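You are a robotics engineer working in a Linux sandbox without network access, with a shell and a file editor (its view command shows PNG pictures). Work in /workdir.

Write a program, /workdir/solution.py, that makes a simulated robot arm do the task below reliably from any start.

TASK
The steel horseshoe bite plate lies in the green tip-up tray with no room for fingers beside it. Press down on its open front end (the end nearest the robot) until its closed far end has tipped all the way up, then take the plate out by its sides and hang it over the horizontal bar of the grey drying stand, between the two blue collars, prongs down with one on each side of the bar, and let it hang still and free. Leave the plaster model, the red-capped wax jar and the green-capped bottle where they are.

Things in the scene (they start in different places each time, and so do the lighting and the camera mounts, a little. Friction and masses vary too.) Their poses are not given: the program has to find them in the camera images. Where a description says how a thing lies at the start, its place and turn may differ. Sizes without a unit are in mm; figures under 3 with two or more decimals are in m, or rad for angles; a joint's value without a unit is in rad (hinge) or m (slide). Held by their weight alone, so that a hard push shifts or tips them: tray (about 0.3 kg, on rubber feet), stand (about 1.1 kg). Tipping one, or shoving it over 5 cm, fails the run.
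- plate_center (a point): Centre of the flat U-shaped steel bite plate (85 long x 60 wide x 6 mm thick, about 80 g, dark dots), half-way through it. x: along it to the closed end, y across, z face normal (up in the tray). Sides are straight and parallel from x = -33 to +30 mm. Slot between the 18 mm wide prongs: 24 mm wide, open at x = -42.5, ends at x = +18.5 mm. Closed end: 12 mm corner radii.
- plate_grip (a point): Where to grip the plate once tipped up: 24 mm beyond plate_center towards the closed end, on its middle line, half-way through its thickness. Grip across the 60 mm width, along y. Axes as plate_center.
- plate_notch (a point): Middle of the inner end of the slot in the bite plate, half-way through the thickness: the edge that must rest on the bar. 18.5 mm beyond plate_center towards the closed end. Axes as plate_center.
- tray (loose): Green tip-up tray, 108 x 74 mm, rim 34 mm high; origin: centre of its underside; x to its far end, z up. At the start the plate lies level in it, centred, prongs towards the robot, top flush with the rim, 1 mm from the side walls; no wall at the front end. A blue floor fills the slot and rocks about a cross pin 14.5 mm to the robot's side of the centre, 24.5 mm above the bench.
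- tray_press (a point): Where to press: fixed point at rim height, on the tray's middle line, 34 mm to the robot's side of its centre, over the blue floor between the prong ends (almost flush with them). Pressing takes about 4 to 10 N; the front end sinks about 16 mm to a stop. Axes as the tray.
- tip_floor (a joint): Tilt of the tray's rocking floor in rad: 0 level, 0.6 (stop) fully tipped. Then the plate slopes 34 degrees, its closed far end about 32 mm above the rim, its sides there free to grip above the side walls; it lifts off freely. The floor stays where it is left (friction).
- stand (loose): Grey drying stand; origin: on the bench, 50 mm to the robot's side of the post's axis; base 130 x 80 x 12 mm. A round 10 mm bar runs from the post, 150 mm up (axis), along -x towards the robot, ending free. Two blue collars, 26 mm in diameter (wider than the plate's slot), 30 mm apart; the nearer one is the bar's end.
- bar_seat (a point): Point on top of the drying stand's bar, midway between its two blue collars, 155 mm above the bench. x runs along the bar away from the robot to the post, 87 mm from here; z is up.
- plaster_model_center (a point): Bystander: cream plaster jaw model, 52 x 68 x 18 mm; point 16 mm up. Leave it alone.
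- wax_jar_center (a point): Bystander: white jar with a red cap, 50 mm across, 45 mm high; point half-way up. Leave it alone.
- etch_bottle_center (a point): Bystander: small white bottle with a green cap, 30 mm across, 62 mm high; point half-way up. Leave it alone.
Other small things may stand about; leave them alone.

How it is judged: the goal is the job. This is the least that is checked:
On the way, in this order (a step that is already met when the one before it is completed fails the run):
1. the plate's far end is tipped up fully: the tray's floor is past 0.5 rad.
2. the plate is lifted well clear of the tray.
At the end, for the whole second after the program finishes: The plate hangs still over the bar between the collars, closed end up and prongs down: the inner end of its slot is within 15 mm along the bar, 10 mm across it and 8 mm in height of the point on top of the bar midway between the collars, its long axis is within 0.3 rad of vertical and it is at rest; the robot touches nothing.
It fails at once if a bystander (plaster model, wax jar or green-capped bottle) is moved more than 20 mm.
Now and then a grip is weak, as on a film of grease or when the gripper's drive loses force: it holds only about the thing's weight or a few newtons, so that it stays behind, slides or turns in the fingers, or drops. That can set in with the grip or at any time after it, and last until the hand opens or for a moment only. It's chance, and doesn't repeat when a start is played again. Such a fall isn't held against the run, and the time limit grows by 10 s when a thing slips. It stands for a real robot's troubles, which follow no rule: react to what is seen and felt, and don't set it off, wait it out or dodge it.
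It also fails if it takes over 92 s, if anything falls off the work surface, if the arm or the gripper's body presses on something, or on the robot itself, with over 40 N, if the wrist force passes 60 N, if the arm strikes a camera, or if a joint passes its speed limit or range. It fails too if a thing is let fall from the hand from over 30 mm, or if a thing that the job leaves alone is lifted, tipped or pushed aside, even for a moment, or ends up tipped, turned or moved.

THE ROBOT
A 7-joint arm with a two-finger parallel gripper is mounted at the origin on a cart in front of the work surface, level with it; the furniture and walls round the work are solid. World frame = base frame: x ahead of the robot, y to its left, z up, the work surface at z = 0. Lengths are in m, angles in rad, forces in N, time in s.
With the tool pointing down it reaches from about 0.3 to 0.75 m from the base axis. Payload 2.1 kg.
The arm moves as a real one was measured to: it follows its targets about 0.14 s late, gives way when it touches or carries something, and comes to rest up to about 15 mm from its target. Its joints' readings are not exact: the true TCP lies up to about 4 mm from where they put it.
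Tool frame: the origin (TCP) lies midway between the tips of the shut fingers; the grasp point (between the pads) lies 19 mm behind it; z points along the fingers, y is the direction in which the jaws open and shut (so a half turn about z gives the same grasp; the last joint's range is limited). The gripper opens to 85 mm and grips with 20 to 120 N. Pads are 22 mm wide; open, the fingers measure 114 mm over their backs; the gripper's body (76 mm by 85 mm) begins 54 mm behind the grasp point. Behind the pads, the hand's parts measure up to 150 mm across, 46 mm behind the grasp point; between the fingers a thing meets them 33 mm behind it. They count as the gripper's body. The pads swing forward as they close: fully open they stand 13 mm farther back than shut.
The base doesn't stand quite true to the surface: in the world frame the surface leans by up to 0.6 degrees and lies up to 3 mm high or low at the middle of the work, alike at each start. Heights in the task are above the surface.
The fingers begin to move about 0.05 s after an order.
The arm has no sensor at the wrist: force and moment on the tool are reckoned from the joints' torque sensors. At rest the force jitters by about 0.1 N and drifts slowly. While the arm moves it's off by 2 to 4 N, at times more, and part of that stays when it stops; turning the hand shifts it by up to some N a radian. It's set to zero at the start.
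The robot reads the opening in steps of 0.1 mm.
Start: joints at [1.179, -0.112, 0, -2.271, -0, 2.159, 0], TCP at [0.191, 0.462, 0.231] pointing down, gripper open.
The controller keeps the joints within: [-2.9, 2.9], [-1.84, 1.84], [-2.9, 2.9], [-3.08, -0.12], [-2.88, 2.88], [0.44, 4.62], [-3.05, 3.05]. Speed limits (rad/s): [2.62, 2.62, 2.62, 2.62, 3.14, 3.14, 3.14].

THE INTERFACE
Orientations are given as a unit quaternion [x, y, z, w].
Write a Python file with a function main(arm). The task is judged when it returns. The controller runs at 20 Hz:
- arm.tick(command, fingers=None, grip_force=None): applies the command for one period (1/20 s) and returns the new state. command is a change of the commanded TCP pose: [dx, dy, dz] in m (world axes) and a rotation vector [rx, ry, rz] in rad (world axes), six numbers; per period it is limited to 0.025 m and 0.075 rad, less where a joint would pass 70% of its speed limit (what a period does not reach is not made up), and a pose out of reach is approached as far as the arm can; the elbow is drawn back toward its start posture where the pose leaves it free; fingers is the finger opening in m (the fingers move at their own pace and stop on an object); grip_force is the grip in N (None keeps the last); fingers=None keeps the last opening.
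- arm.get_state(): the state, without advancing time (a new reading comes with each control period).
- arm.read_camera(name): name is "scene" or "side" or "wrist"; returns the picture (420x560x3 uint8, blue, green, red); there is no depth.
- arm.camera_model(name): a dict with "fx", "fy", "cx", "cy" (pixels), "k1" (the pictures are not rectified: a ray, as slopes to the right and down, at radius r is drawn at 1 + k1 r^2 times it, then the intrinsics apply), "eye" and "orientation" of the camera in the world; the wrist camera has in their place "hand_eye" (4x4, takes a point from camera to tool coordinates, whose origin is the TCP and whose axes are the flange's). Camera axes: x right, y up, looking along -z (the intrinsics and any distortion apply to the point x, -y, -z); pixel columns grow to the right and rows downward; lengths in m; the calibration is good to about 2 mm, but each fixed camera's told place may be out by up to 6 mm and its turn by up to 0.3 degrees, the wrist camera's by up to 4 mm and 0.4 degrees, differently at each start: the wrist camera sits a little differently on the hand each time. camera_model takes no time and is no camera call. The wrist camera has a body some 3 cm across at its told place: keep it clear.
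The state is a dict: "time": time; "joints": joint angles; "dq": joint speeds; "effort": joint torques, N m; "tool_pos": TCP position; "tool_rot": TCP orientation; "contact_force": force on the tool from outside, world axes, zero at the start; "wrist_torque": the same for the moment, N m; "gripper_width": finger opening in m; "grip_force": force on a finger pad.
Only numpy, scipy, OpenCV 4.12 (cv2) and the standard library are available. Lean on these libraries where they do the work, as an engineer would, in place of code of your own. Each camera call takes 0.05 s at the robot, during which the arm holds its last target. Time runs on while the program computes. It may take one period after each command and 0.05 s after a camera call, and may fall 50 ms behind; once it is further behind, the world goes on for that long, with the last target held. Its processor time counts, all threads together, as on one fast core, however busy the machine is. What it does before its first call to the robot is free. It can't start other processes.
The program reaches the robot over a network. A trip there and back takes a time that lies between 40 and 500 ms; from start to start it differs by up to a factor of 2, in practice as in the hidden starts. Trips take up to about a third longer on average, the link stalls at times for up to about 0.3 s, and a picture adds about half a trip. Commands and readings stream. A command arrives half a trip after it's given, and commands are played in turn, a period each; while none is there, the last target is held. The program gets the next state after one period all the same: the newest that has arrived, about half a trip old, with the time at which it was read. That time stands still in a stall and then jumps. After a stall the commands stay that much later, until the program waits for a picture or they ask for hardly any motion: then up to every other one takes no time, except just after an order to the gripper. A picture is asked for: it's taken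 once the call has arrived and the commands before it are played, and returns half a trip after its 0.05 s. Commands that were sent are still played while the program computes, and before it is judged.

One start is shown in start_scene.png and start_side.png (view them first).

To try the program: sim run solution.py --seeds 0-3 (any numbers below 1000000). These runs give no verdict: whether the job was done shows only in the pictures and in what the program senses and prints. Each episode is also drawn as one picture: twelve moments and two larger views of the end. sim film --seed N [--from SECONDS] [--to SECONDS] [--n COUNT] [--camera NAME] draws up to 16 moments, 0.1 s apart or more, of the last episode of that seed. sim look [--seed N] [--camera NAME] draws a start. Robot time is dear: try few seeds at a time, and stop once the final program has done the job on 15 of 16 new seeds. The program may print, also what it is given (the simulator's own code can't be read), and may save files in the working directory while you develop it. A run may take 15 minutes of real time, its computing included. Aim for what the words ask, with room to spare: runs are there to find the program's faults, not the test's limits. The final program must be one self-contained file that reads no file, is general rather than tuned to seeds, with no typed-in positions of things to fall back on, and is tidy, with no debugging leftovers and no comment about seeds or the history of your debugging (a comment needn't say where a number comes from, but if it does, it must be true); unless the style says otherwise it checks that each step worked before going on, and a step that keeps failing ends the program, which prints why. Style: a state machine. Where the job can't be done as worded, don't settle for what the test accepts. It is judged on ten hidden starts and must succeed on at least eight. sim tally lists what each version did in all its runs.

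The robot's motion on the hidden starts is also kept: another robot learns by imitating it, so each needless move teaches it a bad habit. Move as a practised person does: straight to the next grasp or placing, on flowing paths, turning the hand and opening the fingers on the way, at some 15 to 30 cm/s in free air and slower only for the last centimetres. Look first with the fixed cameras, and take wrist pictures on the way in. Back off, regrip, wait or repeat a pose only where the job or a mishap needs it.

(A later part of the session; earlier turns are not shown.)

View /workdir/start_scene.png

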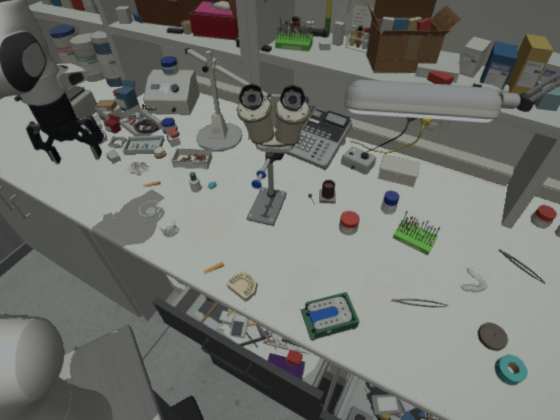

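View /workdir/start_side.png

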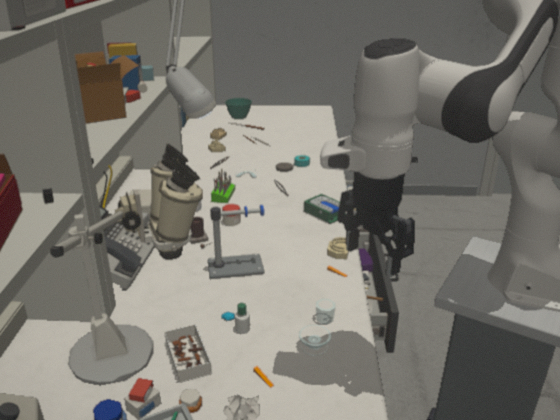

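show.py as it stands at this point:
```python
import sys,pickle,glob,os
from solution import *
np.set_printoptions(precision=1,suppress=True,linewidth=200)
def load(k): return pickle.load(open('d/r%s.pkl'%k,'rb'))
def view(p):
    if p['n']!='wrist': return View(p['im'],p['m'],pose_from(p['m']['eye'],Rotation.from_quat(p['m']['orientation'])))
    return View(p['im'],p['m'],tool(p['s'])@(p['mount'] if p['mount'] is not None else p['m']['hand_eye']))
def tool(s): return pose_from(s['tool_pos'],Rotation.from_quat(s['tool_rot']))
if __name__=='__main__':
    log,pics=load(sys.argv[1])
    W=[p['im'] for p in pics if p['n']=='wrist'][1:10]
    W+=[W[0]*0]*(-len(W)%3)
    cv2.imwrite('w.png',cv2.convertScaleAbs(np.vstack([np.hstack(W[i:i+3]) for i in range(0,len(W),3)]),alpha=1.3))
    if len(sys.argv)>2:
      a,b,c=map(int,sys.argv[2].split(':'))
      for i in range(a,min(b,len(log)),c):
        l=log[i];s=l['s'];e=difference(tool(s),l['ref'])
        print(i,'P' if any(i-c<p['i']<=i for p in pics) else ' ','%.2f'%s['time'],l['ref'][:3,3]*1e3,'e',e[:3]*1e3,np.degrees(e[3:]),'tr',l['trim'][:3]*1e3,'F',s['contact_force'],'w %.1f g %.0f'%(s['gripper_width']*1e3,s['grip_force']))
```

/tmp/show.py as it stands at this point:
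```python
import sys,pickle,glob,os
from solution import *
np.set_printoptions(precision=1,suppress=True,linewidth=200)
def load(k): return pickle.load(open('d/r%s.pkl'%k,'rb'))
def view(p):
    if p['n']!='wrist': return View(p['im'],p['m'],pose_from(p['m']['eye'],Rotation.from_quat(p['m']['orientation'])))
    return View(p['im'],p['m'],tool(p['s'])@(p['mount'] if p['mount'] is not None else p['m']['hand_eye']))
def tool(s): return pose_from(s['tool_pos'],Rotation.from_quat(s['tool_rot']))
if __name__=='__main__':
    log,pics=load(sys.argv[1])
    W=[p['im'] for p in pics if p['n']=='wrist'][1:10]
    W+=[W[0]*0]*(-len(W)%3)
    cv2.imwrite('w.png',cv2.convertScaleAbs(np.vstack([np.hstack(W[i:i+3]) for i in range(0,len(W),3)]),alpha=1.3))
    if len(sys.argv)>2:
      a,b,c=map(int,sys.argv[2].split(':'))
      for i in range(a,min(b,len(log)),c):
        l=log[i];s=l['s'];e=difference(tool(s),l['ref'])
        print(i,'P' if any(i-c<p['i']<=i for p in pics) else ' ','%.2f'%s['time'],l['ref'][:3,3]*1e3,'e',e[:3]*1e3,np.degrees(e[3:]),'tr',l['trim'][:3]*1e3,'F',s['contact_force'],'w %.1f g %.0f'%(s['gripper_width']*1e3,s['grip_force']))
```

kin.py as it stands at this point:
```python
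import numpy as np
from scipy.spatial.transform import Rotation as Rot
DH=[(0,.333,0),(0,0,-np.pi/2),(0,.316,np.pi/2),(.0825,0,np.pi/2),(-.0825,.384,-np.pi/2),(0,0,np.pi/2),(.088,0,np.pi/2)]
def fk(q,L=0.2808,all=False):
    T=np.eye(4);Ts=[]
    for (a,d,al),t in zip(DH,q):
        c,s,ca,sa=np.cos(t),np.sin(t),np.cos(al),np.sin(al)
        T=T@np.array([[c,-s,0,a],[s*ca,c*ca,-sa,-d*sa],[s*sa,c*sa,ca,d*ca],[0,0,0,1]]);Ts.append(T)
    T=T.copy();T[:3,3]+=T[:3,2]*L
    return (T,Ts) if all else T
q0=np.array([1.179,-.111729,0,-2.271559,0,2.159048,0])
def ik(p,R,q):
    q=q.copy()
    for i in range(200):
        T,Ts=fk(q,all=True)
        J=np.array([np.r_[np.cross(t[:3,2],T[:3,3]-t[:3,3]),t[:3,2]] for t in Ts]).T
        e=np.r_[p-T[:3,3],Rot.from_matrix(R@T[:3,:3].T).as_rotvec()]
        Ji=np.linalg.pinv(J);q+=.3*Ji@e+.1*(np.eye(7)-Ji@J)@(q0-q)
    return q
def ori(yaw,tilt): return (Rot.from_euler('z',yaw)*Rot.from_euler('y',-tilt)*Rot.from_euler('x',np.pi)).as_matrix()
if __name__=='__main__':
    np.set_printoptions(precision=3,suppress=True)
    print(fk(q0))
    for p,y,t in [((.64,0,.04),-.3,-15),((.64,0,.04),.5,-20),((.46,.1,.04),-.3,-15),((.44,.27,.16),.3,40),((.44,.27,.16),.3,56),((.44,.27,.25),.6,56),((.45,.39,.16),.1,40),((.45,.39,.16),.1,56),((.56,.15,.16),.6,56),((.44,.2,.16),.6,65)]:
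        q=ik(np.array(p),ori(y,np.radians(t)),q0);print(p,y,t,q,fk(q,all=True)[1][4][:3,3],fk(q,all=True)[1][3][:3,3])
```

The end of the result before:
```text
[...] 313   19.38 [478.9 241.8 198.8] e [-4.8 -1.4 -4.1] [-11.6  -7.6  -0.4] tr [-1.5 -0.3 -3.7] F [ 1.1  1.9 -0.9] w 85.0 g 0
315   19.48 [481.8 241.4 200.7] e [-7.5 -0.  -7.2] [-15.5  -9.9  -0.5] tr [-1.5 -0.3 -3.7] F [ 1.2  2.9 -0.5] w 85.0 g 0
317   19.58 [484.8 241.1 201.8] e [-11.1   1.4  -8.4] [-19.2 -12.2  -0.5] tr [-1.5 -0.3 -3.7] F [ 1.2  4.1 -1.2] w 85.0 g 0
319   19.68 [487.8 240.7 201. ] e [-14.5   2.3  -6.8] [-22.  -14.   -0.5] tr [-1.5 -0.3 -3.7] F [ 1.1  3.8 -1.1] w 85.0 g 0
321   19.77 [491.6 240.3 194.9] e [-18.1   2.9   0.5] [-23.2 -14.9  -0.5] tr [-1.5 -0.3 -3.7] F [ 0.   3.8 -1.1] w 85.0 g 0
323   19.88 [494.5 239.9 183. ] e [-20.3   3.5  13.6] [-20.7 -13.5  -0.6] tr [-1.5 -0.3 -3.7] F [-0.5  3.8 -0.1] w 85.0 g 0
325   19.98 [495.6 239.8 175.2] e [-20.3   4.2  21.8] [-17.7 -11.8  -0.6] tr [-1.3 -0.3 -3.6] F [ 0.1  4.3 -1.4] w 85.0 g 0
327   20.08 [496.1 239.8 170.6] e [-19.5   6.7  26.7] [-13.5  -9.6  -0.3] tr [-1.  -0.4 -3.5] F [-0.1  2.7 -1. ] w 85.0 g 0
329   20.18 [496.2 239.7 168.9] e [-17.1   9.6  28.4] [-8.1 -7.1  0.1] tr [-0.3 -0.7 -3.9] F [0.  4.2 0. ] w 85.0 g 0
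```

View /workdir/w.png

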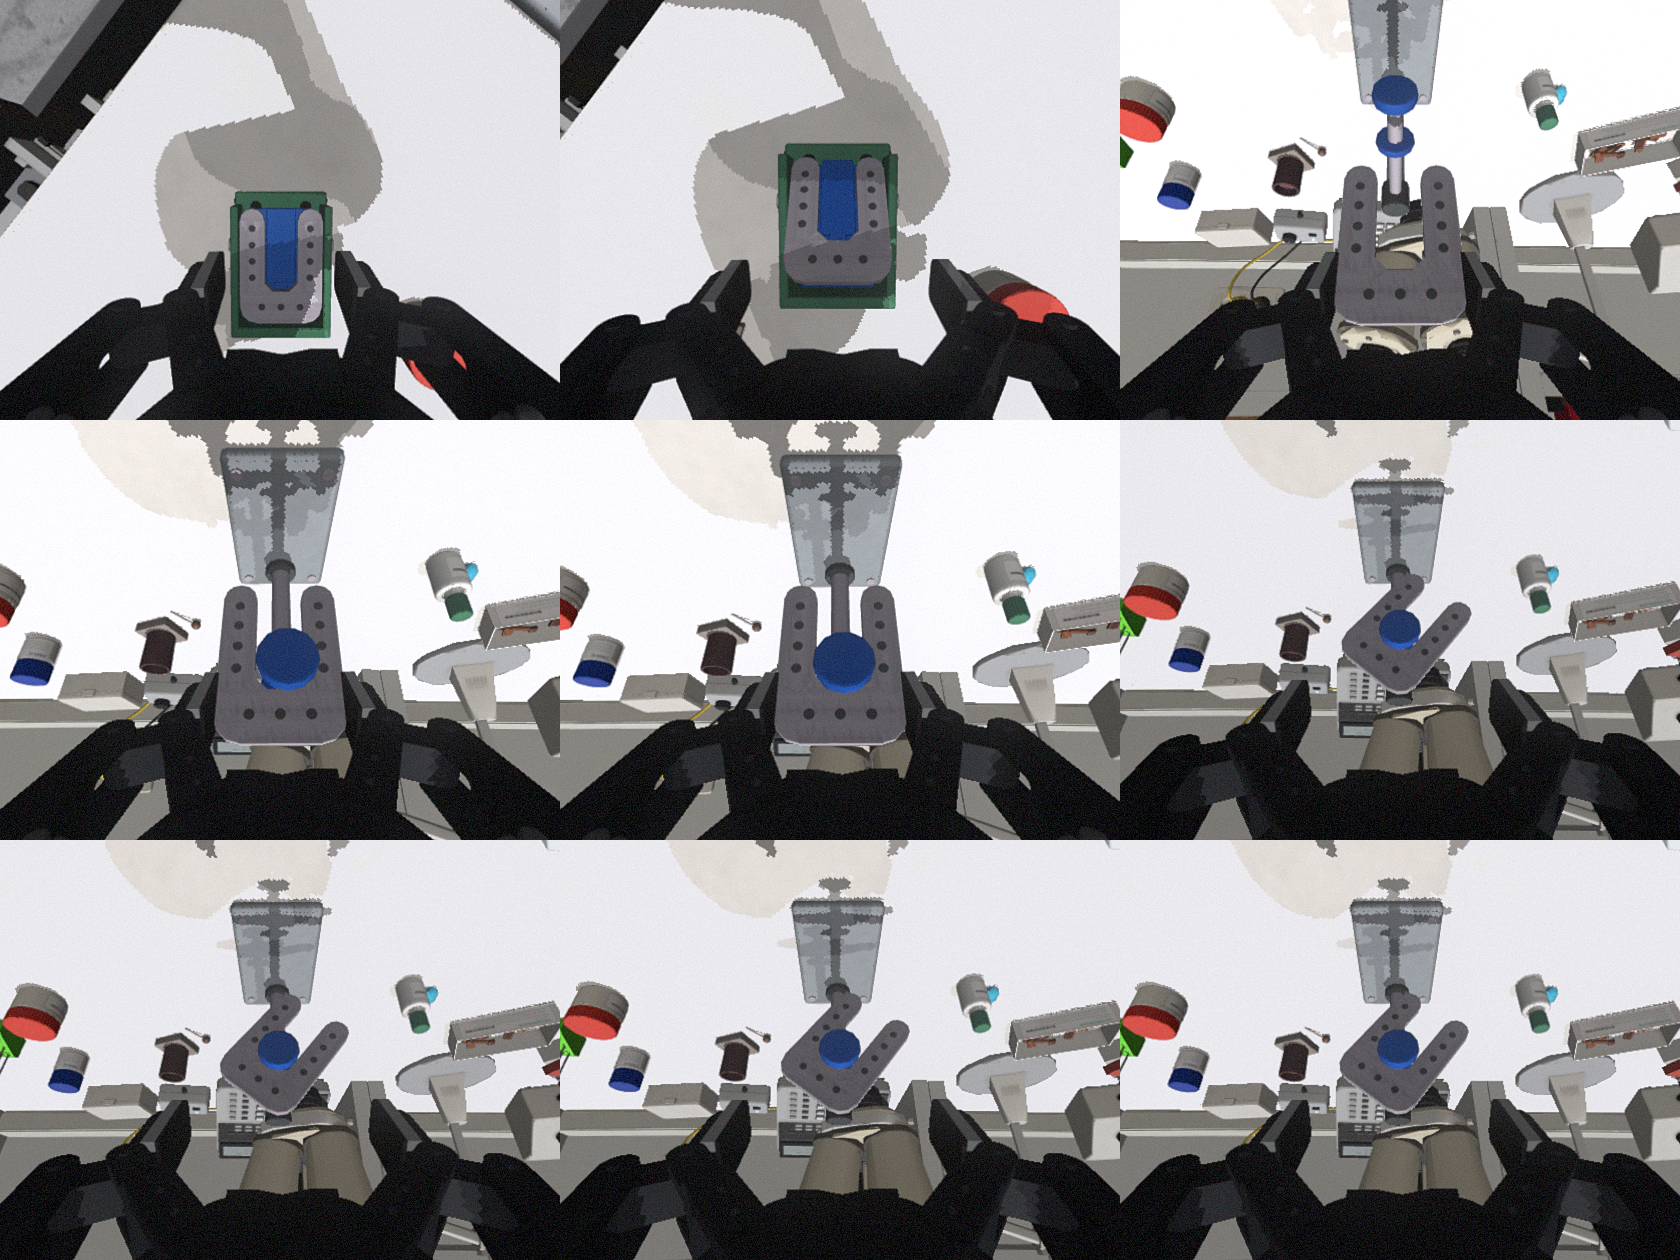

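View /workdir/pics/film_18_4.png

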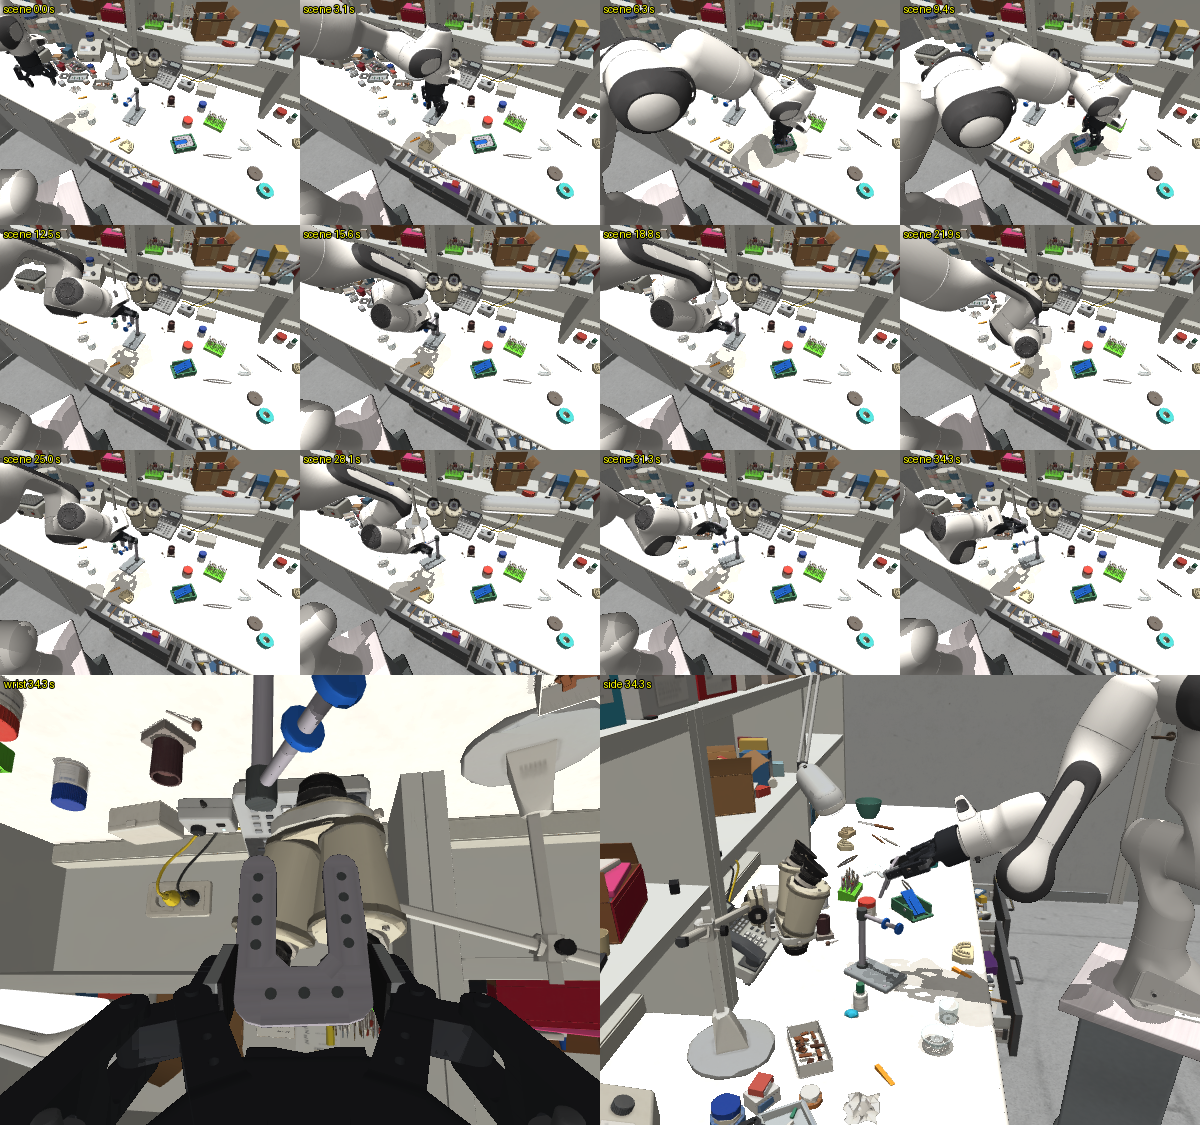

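```bash
cd /workdir; cat > j.py <<'E'
from show import *
import kin
log,pics=load(sys.argv[1]);a,b,c=map(int,sys.argv[2].split(':'))
for i in range(a,min(b,len(log)),c):
    l=log[i];s=l['s'];T,Ts=kin.fk(s['joints'],all=True);J=np.array([np.r_[np.cross(t[:3,2],T[:3,3]-t[:3,3]),t[:3,2]] for t in Ts]).T
    e=difference(tool(s),log[i-4]['cmd'])
    print(i,'%.2f'%s['time'],np.array2string(s['joints'],precision=2),np.array2string(s['dq'],precision=1),'sv %.3f'%np.linalg.svd(J)[1][-1],'cmd-ref',difference(l['cmd'],l['ref'])[:3]*1e3,'tool-cmd',e[:3]*1e3,np.degrees(e[3:]))
E
python3 j.py 270608 180:275:4; python3 j.py 270608 300:520:5; python3 j.py 254510 160:250:4
```

```text
180 10.51 [-0.02  0.7  -0.02 -1.55  0.08  2.04  0.26] [-0.  -0.3  0.   0.  -0.  -0.3  0. ] sv 0.141 cmd-ref [-21.2   2.9  26.3] tool-cmd [  8.3   1.1 -37.3] [ 0.8 -0.2  0.5]
184 10.70 [-0.02  0.61 -0.01 -1.56  0.08  1.99  0.26] [-0.  -0.6  0.1 -0.3 -0.1  0.  -0.2] sv 0.142 cmd-ref [-21.8   3.8  17.8] tool-cmd [ 24.9  -4.6 -39.4] [ 0.3  1.9 -3. ]
188 10.91 [-0.03  0.45  0.02 -1.7   0.07  2.06  0.18] [-0.  -0.8  0.1 -0.9 -0.   0.7 -0.5] sv 0.157 cmd-ref [-21.8   4.3  14.5] tool-cmd [ 28.3  -4.9 -17.4] [ 0.4  3.7 -4.2]
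192 11.11 [-0.03  0.29  0.05 -1.88  0.07  2.22  0.08] [ 0.  -0.7  0.2 -0.9  0.   0.8 -0.5] sv 0.177 cmd-ref [-21.    9.5  12.9] tool-cmd [ 27.   -7.8 -13. ] [-0.3  4.2 -3.8]
196 11.30 [-0.03  0.16  0.09 -2.06  0.13  2.38 -0.04] [ 0.  -0.6  0.2 -0.9  0.5  0.8 -0.7] sv 0.192 cmd-ref [-20.1   9.3  11.7] tool-cmd [ 25.  -11.5 -14.2] [-0.9  4.8 -3.5]
200 11.50 [-0.02  0.05  0.12 -2.22  0.23  2.54 -0.19] [ 0.1 -0.5  0.1 -0.7  0.5  0.8 -0.8] sv 0.200 cmd-ref [-19.1   8.9  10.7] tool-cmd [ 23.6 -12.  -13.7] [-0.2  4.8 -3.4]
204 11.71 [ 0.04 -0.05  0.13 -2.36  0.36  2.71 -0.37] [ 0.4 -0.4  0.  -0.6  0.8  0.8 -0.9] sv 0.181 cmd-ref [-18.    8.8   9.6] tool-cmd [ 21.6 -11.3 -12. ] [ 0.1  4.4 -2.9]
208 11.91 [ 0.14 -0.12  0.13 -2.47  0.54  2.86 -0.57] [ 0.6 -0.3 -0.  -0.5  1.   0.7 -1.1] sv 0.134 cmd-ref [-16.5   9.4   8.2] tool-cmd [ 19.9 -10.7 -10.8] [ 0.1  4.1 -2.6]
212 12.10 [ 0.29 -0.16  0.09 -2.55  0.76  2.99 -0.79] [ 1.  -0.1 -0.4 -0.3  1.4  0.7 -1.3] sv 0.087 cmd-ref [-10.7   5.8   6.4] tool-cmd [ 18.4 -14.   -9. ] [-0.   3.7 -2.6]
216 12.30 [ 0.54 -0.17 -0.01 -2.57  1.09  3.13 -1.09] [ 1.4 -0.  -0.7  0.   1.8  0.6 -1.6] sv 0.046 cmd-ref [-2.8  1.   2.7] tool-cmd [ 11.  -13.4  -5.5] [-0.1  2.3 -1.6]
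220 12.50 [ 0.76 -0.17 -0.12 -2.56  1.39  3.21 -1.35] [ 0.6  0.  -0.2  0.1  0.9  0.2 -0.6] sv 0.027 cmd-ref [3.1 0.1 2.9] tool-cmd [-5.7 -9.6 -1.2] [-0.2  0.6  0.8]
224 12.71 [ 0.81 -0.15 -0.13 -2.54  1.46  3.23 -1.38] [ 0.1  0.2  0.   0.1  0.2  0.  -0.2] sv 0.022 cmd-ref [6.7 1.5 4.6] tool-cmd [-11.7  -4.8  -0.8] [0.5 0.8 0.7]
228 12.91 [ 0.82 -0.12 -0.13 -2.51  1.48  3.23 -1.4 ] [-0.   0.1 -0.   0.1  0.   0.  -0. ] sv 0.022 cmd-ref [8.6 2.5 3.5] tool-cmd [-9.1 -3.2 -3.4] [0.3 0.7 0.7]
232 13.46 [ 0.82 -0.11 -0.13 -2.5   1.46  3.24 -1.39] [ 0.  0. -0.  0.  0. -0.  0.] sv 0.021 cmd-ref [12.4  3.5 -3. ] tool-cmd [-7.6 -2.2 -4.3] [0.  0.6 0.9]
236 13.65 [ 0.82 -0.1  -0.13 -2.49  1.55  3.24 -1.47] [-0.   0.1 -0.   0.2  1.1  0.  -1.2] sv 0.022 cmd-ref [14.7  7.5  9.3] tool-cmd [-12.3  -3.2   5.7] [0.6 0.5 0.2]
240 13.85 [ 0.81 -0.06 -0.13 -2.43  1.76  3.23 -1.69] [-0.   0.2 -0.   0.3  1.  -0.1 -1. ] sv 0.025 cmd-ref [15.7  7.9 23. ] tool-cmd [-13.7  -6.5   3.6] [-0.3  0.5 -0.2]
244 14.05 [ 0.8  -0.01 -0.13 -2.38  1.96  3.22 -1.9 ] [-0.1  0.2 -0.   0.2  1.  -0.1 -1. ] sv 0.029 cmd-ref [15.6  7.6 32.7] tool-cmd [-12.4  -4.2   2.1] [-0.5  0.7 -0. ]
248 14.26 [ 0.79  0.02 -0.15 -2.34  2.15  3.2  -2.11] [-0.   0.2 -0.2  0.2  0.9 -0.1 -1. ] sv 0.034 cmd-ref [14.1  6.5 30.2] tool-cmd [-11.   -3.2   2.8] [-0.4  0.8  0.1]
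252 14.45 [ 0.8   0.05 -0.19 -2.32  2.32  3.16 -2.29] [ 0.1  0.1 -0.3  0.1  0.8 -0.2 -0.9] sv 0.044 cmd-ref [ 9.3  4.7 10.4] tool-cmd [-7.1 -4.8  5.2] [-0.3  0.7  0. ]
256 14.65 [ 0.84  0.08 -0.27 -2.31  2.46  3.12 -2.44] [ 0.3  0.2 -0.4 -0.   0.7 -0.2 -0.7] sv 0.057 cmd-ref [ 5.4  3.4 -1.5] tool-cmd [-2.5 -5.3 10.5] [-0.1  0.4 -0.1]
260 14.86 [ 0.89  0.12 -0.33 -2.31  2.54  3.07 -2.51] [ 0.2  0.  -0.2  0.   0.  -0.2  0. ] sv 0.070 cmd-ref [ 2.4  2.3 -2.6] tool-cmd [ 1.3 -3.1  4.6] [-0.1 -0.1  0. ]
264 15.40 [ 0.94  0.12 -0.38 -2.32  2.54  3.07 -2.51] [ 0. -0. -0. -0.  0. -0. -0.] sv 0.071 cmd-ref [-4.   0.4 10.3] tool-cmd [ 4.1 -1.2  6.1] [-0.3 -0.5  0. ]
268 15.60 [ 0.94  0.12 -0.38 -2.32  2.54  3.07 -2.51] [ 0.1 -0.  -0.  -0.   0.   0.1  0. ] sv 0.071 cmd-ref [-2.5 -0.1 -4.9] tool-cmd [ 10.4   0.6 -10.6] [-0.7 -0.4  0.1]
272 15.81 [ 0.96  0.12 -0.39 -2.32  2.54  3.08 -2.51] [ 0.2  0.  -0.2 -0.   0.  -0.   0. ] sv 0.068 cmd-ref [-2.2  1.6 -1. ] tool-cmd [ 5.6 -0.   4.7] [-0.2 -0.2 -0. ]
300 18.14 [ 0.74 -0.11 -0.15 -2.46  2.48  3.18 -2.47] [-0.1 -0.   0.1 -0.  -0.  -0.   0. ] sv 0.042 cmd-ref [-4.  -0.2  4.3] tool-cmd [ 4.4  0.6 -4.3] [-0.7  0.  -0.2]
305 18.98 [ 0.67 -0.11 -0.07 -2.46  2.44  3.18 -2.43] [-0.  0.  0. -0. -0. -0.  0.] sv 0.042 cmd-ref [-0.7 -0.8 -0.6] tool-cmd [ 3.4 -0.  -5.3] [-1.1  0.4 -0.3]
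310 19.23 [ 0.65 -0.11 -0.06 -2.46  2.41  3.17 -2.39] [-0.1  0.   0.  -0.1 -0.7 -0.1  0.7] sv 0.043 cmd-ref [-8.5 -2.4  6.2] tool-cmd [ 1.9  0.8 -2.2] [-1.8 -0.4  0. ]
315 19.48 [ 0.65 -0.11 -0.06 -2.5   2.19  3.11 -2.13] [-0.  -0.1 -0.  -0.2 -0.8 -0.2  1. ] sv 0.052 cmd-ref [-16.1  -1.6   3. ] tool-cmd [ 8.5  1.6 -8.9] [-3.1 -0.6 -0.1]
320 19.73 [ 0.64 -0.14 -0.07 -2.55  2.02  3.04 -1.91] [-0.1 -0.1 -0.1 -0.2 -0.7 -0.4  0.8] sv 0.066 cmd-ref [-20.7   0.    4. ] tool-cmd [ 7.4  3.3 -9. ] [-3.5 -1.  -0.1]
325 19.98 [ 0.61 -0.16 -0.11 -2.58  1.87  2.9  -1.73] [-0.2 -0.  -0.2 -0.1 -0.5 -0.7  0.7] sv 0.089 cmd-ref [-0.7  3.4  4.5] tool-cmd [ 4.6  3.1 -3.9] [-4.1 -2.4 -0. ]
330 20.23 [ 0.54 -0.12 -0.2  -2.59  1.78  2.6  -1.61] [-0.4  0.5 -0.4  0.1 -0.1 -1.5  0.1] sv 0.145 cmd-ref [6.1 0.4 1.2] tool-cmd [-20.2   6.3  23.6] [-5.  -4.7  0.1]
335 20.48 [ 0.47 -0.   -0.24 -2.54  1.75  2.43 -1.59] [-0.1  0.3  0.   0.2 -0.1 -0.2  0.2] sv 0.176 cmd-ref [ 6.3 -0.2 -5.6] tool-cmd [-4.3 -6.6  1.5] [-0.5 -2.2 -0.6]
340 20.73 [ 0.46  0.03 -0.23 -2.52  1.74  2.42 -1.56] [-0.   0.   0.1  0.  -0.  -0.   0.1] sv 0.180 cmd-ref [-1.3 -0.6  0.8] tool-cmd [-2.3 -2.1 -1.5] [ 0.2 -1.1 -0.3]
345 21.27 [ 0.44  0.03 -0.2  -2.52  1.73  2.43 -1.54] [-0. -0.  0.  0.  0.  0.  0.] sv 0.180 cmd-ref [ 4.2  6.1 -8.7] tool-cmd [ 6.1  2.5 -7.7] [ 0.3 -0.6  0.1]
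350 21.52 [ 0.44  0.03 -0.18 -2.52  1.75  2.43 -1.55] [ 0.   0.1  0.2  0.   0.4  0.1 -0.2] sv 0.179 cmd-ref [10.4  3.4 -4.5] tool-cmd [-7.8 -9.3 10.9] [0.4 0.6 0.5]
355 21.77 [ 0.44  0.07 -0.15 -2.49  1.82  2.44 -1.59] [-0.   0.2  0.1  0.1  0.1  0.  -0.1] sv 0.182 cmd-ref [ 7.4 -0.6 -1.1] tool-cmd [-11.3  -2.8   5.3] [0.3 0.7 0.8]
360 22.02 [ 0.43  0.1  -0.13 -2.47  1.83  2.45 -1.6 ] [-0.1  0.   0.   0.   0.   0.  -0. ] sv 0.184 cmd-ref [ 6.7 -0.  -1.9] tool-cmd [-6.8  0.4 -0.5] [0.1 0.8 0.8]
365 22.27 [ 0.42  0.1  -0.12 -2.47  1.83  2.44 -1.6 ] [-0.   0.   0.1  0.1 -0.   0.  -0. ] sv 0.184 cmd-ref [ 6.4 -0.1 -1.7] tool-cmd [-5.3  0.7  0.7] [0.4 0.7 0.7]
370 22.52 [ 0.41  0.1  -0.11 -2.47  1.83  2.45 -1.6 ] [-0. -0.  0. -0. -0. -0. -0.] sv 0.184 cmd-ref [-5.9 -2.6 20.6] tool-cmd [-2.4  1.6 -3.7] [0.2 0.8 0.5]
375 22.77 [ 0.4   0.07 -0.1  -2.47  1.81  2.46 -1.57] [-0.  -0.3  0.  -0.  -0.4  0.1  0.5] sv 0.182 cmd-ref [-10.3  -1.5  29.4] tool-cmd [  9.6   3.2 -37.2] [-0.4  0.2  0.5]
380 23.02 [ 0.4  -0.06 -0.09 -2.48  1.64  2.5  -1.37] [ 0.  -0.7  0.1 -0.  -0.9  0.2  1. ] sv 0.172 cmd-ref [-11.1  -1.4  22.4] tool-cmd [ 16.1   0.2 -47.5] [0.3 0.9 0.3]
385 23.27 [ 0.4  -0.23 -0.05 -2.48  1.39  2.56 -1.1 ] [-0.  -0.6  0.1 -0.  -1.   0.2  1.1] sv 0.164 cmd-ref [-8.5 -1.2 19.9] tool-cmd [ 12.1   5.7 -30.2] [1.5 1.1 0.8]
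390 23.52 [ 0.38 -0.36 -0.   -2.48  1.13  2.58 -0.84] [-0.2 -0.4  0.2  0.1 -1.1 -0.   1. ] sv 0.171 cmd-ref [-3.3 -1.8 18.6] tool-cmd [  0.5   3.  -31.7] [1.9 1.8 1.1]
395 23.77 [ 0.33 -0.44  0.06 -2.42  0.85  2.58 -0.62] [-0.2 -0.2  0.3  0.3 -1.1 -0.1  0.8] sv 0.196 cmd-ref [ -4.5  -3.2 -19. ] tool-cmd [  1.9   1.4 -27.7] [2.8 1.6 0.5]
400 24.02 [ 0.26 -0.47  0.17 -2.38  0.57  2.58 -0.46] [-0.3  0.   0.5 -0.2 -0.8  0.3  0.3] sv 0.207 cmd-ref [ -1.7  -2.8 -21.8] tool-cmd [-0.1  7.5 35.1] [5.8 1.3 0.6]
405 24.27 [ 0.26 -0.43  0.22 -2.51  0.52  2.79 -0.47] [ 0.3  0.3 -0.1 -0.6  0.   0.9 -0.2] sv 0.177 cmd-ref [ -1.3  -0.3 -18.8] tool-cmd [-0.4 -1.  24.3] [ 0.4  1.4 -0.5]
410 24.52 [ 0.41 -0.33  0.13 -2.61  0.62  3.01 -0.59] [ 1.   0.5 -0.7 -0.2  0.8  0.8 -0.8] sv 0.106 cmd-ref [ 0.   0.7 -7.4] tool-cmd [-4.4 -2.5 22.3] [-0.   0.7 -0.3]
415 24.77 [ 0.76 -0.22 -0.15 -2.62  0.93  3.18 -0.89] [ 1.7  0.3 -1.5  0.1  1.5  0.5 -1.4] sv 0.040 cmd-ref [ 1.3  0.5 -2.1] tool-cmd [-5.7 -6.6  6.5] [ 0.2  1.1 -0.2]
420 25.02 [ 1.15 -0.17 -0.49 -2.58  1.23  3.24 -1.19] [ 1.2  0.1 -1.1  0.2  0.8  0.1 -0.9] sv 0.019 cmd-ref [5.6 2.9 1.4] tool-cmd [-11.   -6.8  -5.5] [0.  1.3 0.3]
425 25.63 [ 1.22 -0.15 -0.56 -2.55  1.23  3.25 -1.19] [-0.  0.  0. -0. -0.  0.  0.] sv 0.017 cmd-ref [ 6.   3.5 -0.2] tool-cmd [-5.8 -1.  -2.2] [0.2 0.5 0.8]
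430 25.88 [ 1.23 -0.14 -0.56 -2.55  1.23  3.25 -1.19] [ 0.2  0.  -0.2  0.   0.1  0.  -0. ] sv 0.017 cmd-ref [ 8.6  5.4 -1.2] tool-cmd [-4.9 -3.7  0.4] [0.7 0.7 0.7]
435 26.13 [ 1.42 -0.12 -0.72 -2.48  1.59  3.29 -1.49] [ 0.3  0.2 -0.2  0.5  2.2  0.2 -1.9] sv 0.011 cmd-ref [13.3  3.2  2. ] tool-cmd [ -8.8 -11.1  -4.2] [0.3 1.7 4.2]
440 26.38 [ 1.37 -0.07 -0.68 -2.35  2.13  3.31 -2.  ] [-0.3  0.2  0.1  0.5  2.1  0.  -2.2] sv 0.014 cmd-ref [19.4  1.9 15.6] tool-cmd [-12.  -13.8   0.9] [0.4 1.6 7.1]
445 26.62 [ 1.39 -0.01 -0.78 -2.26  2.51  3.3  -2.4 ] [ 0.6  0.2 -0.8  0.1  0.4 -0.1 -0.5] sv 0.009 cmd-ref [16.9  3.1 24.8] tool-cmd [ -4.8 -21.9   9.1] [0.1 1.2 6.1]
450 26.88 [ 1.54  0.04 -0.94 -2.26  2.53  3.26 -2.41] [ 0.5  0.2 -0.5  0.  -0.  -0.2  0.1] sv 0.019 cmd-ref [ 3.8  4.6 -1.3] tool-cmd [  3.6 -20.5  19.3] [-0.5  0.4  6.3]
455 27.13 [ 1.63  0.08 -1.04 -2.28  2.53  3.16 -2.37] [ 0.2  0.3 -0.2 -0.4  0.  -0.7  0.2] sv 0.036 cmd-ref [-0.1  5.2 -5.1] tool-cmd [ 23.1 -11.4  55.7] [ 0.6 -1.7  6.1]
460 27.38 [ 1.69  0.16 -1.08 -2.35  2.53  3.06 -2.29] [ 0.2  0.2 -0.2  0.1 -0.  -0.   0.2] sv 0.058 cmd-ref [-0.1  4.8 -6.1] tool-cmd [ 9.2 -9.7 23.1] [ 1.6 -0.6  6.3]
465 27.98 [ 1.77  0.19 -1.14 -2.35  2.48  3.06 -2.2 ] [ 0. -0. -0. -0. -0.  0.  0.] sv 0.061 cmd-ref [ 1.7 10.8  5.7] tool-cmd [ 9.6 -8.1 23.6] [ 1.4 -0.4  5.6]
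470 28.23 [ 1.82  0.2  -1.18 -2.35  2.46  3.06 -2.16] [ 0.4  0.1 -0.3 -0.  -0.3  0.1  0.5] sv 0.061 cmd-ref [-3.4 12.8  7.6] tool-cmd [  6.6 -21.2  -0.7] [ 0.6 -0.   6.4]
475 28.49 [ 1.89  0.19 -1.2  -2.33  2.29  3.16 -1.97] [ 0.1 -0.1  0.2  0.1 -0.9  0.5  0.9] sv 0.053 cmd-ref [-4.4 11.   3.3] tool-cmd [  3.6 -28.7 -16.7] [-2.  -0.2  5.7]
480 28.74 [ 1.8   0.12 -1.03 -2.33  1.91  3.29 -1.59] [-0.7 -0.3  0.9 -0.2 -2.1  0.3  2. ] sv 0.023 cmd-ref [-8.9  4.8 -7.5] tool-cmd [  5.6 -23.  -15.6] [-3.1 -0.2  5.7]
485 28.98 [ 1.71  0.07 -0.91 -2.38  1.65  3.33 -1.33] [-0.1 -0.2  0.1 -0.2 -0.8  0.1  0.7] sv 0.005 cmd-ref [-0.3  7.6 -4.1] tool-cmd [  8.6 -16.   -8.2] [-1.6 -0.2  5.7]
490 29.61 [ 1.66  0.05 -0.85 -2.43  1.39  3.36 -1.08] [-0. -0.  0. -0. -0. -0.  0.] sv 0.007 cmd-ref [-14.7   5.6  -0.9] tool-cmd [  1.4 -21.6 -12.2] [-1.6  0.7  5.8]
495 29.86 [ 1.61  0.   -0.81 -2.47  1.3   3.38 -1.  ] [-0.2 -0.3  0.2 -0.3 -0.7  0.1  0.6] sv 0.011 cmd-ref [-15.5   5.7  -6. ] tool-cmd [ 14.2 -16.3 -12.7] [-3.2 -0.4  5.3]
500 30.48 [ 1.52 -0.05 -0.71 -2.56  1.04  3.44 -0.74] [-0. -0.  0.  0. -0.  0. -0.] sv 0.024 cmd-ref [-1.7 16.   6.3] tool-cmd [  5.7 -16.1  -5.4] [-1.5 -0.6  5.5]
505 30.73 [ 1.51 -0.05 -0.7  -2.56  0.98  3.48 -0.68] [-0.1  0.   0.2 -0.1 -0.7  0.4  0.7] sv 0.031 cmd-ref [-9.4 14.5  5.5] tool-cmd [  2.6 -21.8  -6.8] [-1.4  2.   6.7]
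510 30.97 [ 1.46 -0.05 -0.65 -2.62  0.8   3.57 -0.5 ] [-0.2  0.   0.2 -0.2 -0.7  0.4  0.7] sv 0.046 cmd-ref [-0.2 17.5  3.9] tool-cmd [  1.8 -18.   -5.8] [-2.   1.9  6.3]
515 31.59 [ 1.39 -0.01 -0.58 -2.63  0.75  3.62 -0.43] [-0.1  0.   0.1  0.   0.   0.  -0. ] sv 0.057 cmd-ref [ 0.3 17.   3.5] tool-cmd [ -4.8 -23.7 -10.8] [-2.2  1.1  5.9]
160 9.43 [ 0.22  0.29 -0.06 -2.21  0.04  2.29  0.03] [-0.  -0.4  0.   0.  -0.1 -0.4  0. ] sv 0.206 cmd-ref [-14.2   0.7  28.8] tool-cmd [  6.1   2.9 -36.7] [0.9 0.7 0.4]
164 9.63 [ 0.22  0.18 -0.05 -2.22  0.03  2.21  0.05] [ 0.  -0.7  0.1 -0.1 -0.  -0.2  0.1] sv 0.206 cmd-ref [-11.1   3.3  19.1] tool-cmd [ 15.   -0.5 -37.6] [0.7 2.5 0.2]
168 9.83 [ 0.22  0.03 -0.03 -2.28  0.02  2.24  0.08] [ 0.  -0.7  0.2 -0.5 -0.1  0.5  0.2] sv 0.210 cmd-ref [-9.7  4.1 14.9] tool-cmd [ 15.1  -4.3 -18. ] [0.4 4.8 0. ]
172 10.03 [ 0.24 -0.1   0.01 -2.38 -0.01  2.38  0.13] [ 0.1 -0.6  0.2 -0.6 -0.2  0.8  0.3] sv 0.218 cmd-ref [-8.2  5.2 12.1] tool-cmd [ 11.8  -7.9 -13. ] [0.1 5.1 0.1]
176 10.23 [ 0.25 -0.19  0.05 -2.48 -0.06  2.55  0.21] [ 0.  -0.3  0.3 -0.4 -0.4  0.9  0.5] sv 0.222 cmd-ref [-6.2  6.9  9.7] tool-cmd [  7.9 -10.5 -12.4] [-0.4  5.   0.1]
180 10.43 [ 0.25 -0.23  0.12 -2.56 -0.16  2.73  0.36] [-0.1 -0.1  0.4 -0.3 -0.7  0.9  0.9] sv 0.184 cmd-ref [-3.1  8.9  7.1] tool-cmd [  3.9 -11.6 -10.6] [-0.7  4.6  0.2]
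184 10.63 [ 0.16 -0.23  0.26 -2.59 -0.38  2.9   0.61] [-0.9  0.   1.1 -0.  -1.6  0.7  1.7] sv 0.112 cmd-ref [ 8.2 11.2  0.4] tool-cmd [ -2.8 -12.5  -6. ] [-1.   3.8  0.4]
188 10.83 [-0.1  -0.23  0.53 -2.57 -0.77  3.    1.03] [-1.4  0.2  1.5  0.3 -2.1  0.2  2.2] sv 0.065 cmd-ref [11.4  8.8  2.6] tool-cmd [-20.6 -25.1   0.2] [-2.4  2.3  0. ]
192 11.03 [-0.28 -0.16  0.74 -2.48 -1.11  3.    1.37] [-0.2  0.4  0.4  0.5 -0.9 -0.2  0.9] sv 0.058 cmd-ref [7.1 3.1 2.4] tool-cmd [-22.2 -26.1  -3.1] [-2.3  1.2 -0.1]
196 11.23 [-0.27 -0.08  0.76 -2.41 -1.18  2.95  1.44] [ 0.1  0.3 -0.   0.2 -0.2 -0.2  0.1] sv 0.068 cmd-ref [5.  1.  5.1] tool-cmd [-10.1 -17.8   0.4] [-0.9  0.9  0.2]
200 11.43 [-0.23 -0.05  0.73 -2.39 -1.21  2.93  1.47] [ 0.2  0.1 -0.2  0.  -0.1 -0.   0.1] sv 0.074 cmd-ref [5.1 4.3 3.4] tool-cmd [ -6.9 -11.   -4.4] [-0.6  1.6  0.4]
204 11.97 [-0.16 -0.04  0.67 -2.38 -1.22  2.92  1.48] [ 0.  0. -0.  0. -0.  0.  0.] sv 0.078 cmd-ref [ 6.3  4.6 -5.1] tool-cmd [ -8.5 -11.1  -2.7] [-0.7  1.4  0.3]
208 12.18 [-0.14 -0.03  0.64 -2.38 -1.27  2.92  1.51] [ 0.2  0.1 -0.2  0.  -0.6  0.1  0.3] sv 0.080 cmd-ref [  4.6  15.5 -11.5] tool-cmd [ -8.8 -11.8   8. ] [-1.5  0.4 -0.8]
212 12.38 [-0.11  0.    0.58 -2.38 -1.41  2.97  1.58] [ 0.2  0.3 -0.3  0.1 -0.9  0.1  0.6] sv 0.076 cmd-ref [ 8.9 10.4 -5.4] tool-cmd [ -6.8 -22.5  16.6] [-2.1 -0.5 -1.6]
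216 12.57 [-0.06  0.07  0.53 -2.35 -1.58  2.96  1.73] [ 0.3  0.3 -0.2  0.1 -0.8 -0.1  0.7] sv 0.084 cmd-ref [ 9.3 10.4 -4.5] tool-cmd [-10.9 -17.    9.3] [-1.1  1.2  0.2]
220 12.78 [-0.01  0.14  0.5  -2.32 -1.73  2.93  1.87] [ 0.2  0.3 -0.2  0.1 -0.7 -0.1  0.7] sv 0.094 cmd-ref [8.9 9.3 1.9] tool-cmd [-11.1 -14.8   7.8] [-1.1  1.5  0.1]
224 12.97 [ 0.02  0.18  0.47 -2.3  -1.84  2.91  1.97] [ 0.1  0.2 -0.1  0.1 -0.3 -0.1  0.3] sv 0.102 cmd-ref [8.  8.9 4.7] tool-cmd [-10.  -12.9  -0.2] [-1.   2.   0.1]
228 13.51 [ 0.07  0.19  0.43 -2.29 -1.88  2.9   2.01] [ 0.  0. -0.  0. -0. -0.  0.] sv 0.103 cmd-ref [4.9 9.1 7.8] tool-cmd [ -6.7 -11.2  -1.7] [-1.   1.5 -0. ]
232 13.71 [ 0.07  0.19  0.42 -2.29 -1.88  2.9   2.01] [ 0.  0. -0.  0.  0.  0.  0.] sv 0.103 cmd-ref [3.  7.5 3.1] tool-cmd [ -3.7 -11.3  -5.1] [-1.4  1.2 -0.5]
236 13.91 [ 0.08  0.19  0.41 -2.29 -1.86  2.91  2.  ] [ 0.1  0.  -0.1  0.   0.1  0.  -0.1] sv 0.101 cmd-ref [ 7.8 10.2  3.6] tool-cmd [-3.1 -9.8 -6.2] [-0.5  0.5 -0.4]
240 14.44 [ 0.12  0.19  0.37 -2.28 -1.88  2.91  2.02] [ 0.  0. -0. -0.  0.  0.  0.] sv 0.101 cmd-ref [ 6.1 10.4  2.9] tool-cmd [ -7.7 -11.4  -1.4] [-0.9  1.7  0.1]
244 14.64 [ 0.12  0.19  0.37 -2.28 -1.88  2.91  2.02] [ 0.  0. -0.  0. -0. -0.  0.] sv 0.101 cmd-ref [ 5.8 10.5  3. ] tool-cmd [ -6.  -11.8  -0.6] [-1.1  1.3 -0.1]
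248 14.84 [ 0.13  0.19  0.36 -2.28 -1.88  2.91  2.02] [ 0.1  0.  -0.1 -0.  -0.  -0.   0. ] sv 0.101 cmd-ref [-9.5  0.6 18.5] tool-cmd [ -5.7 -12.2  -1.3] [-1.2  1.2 -0.2]
```

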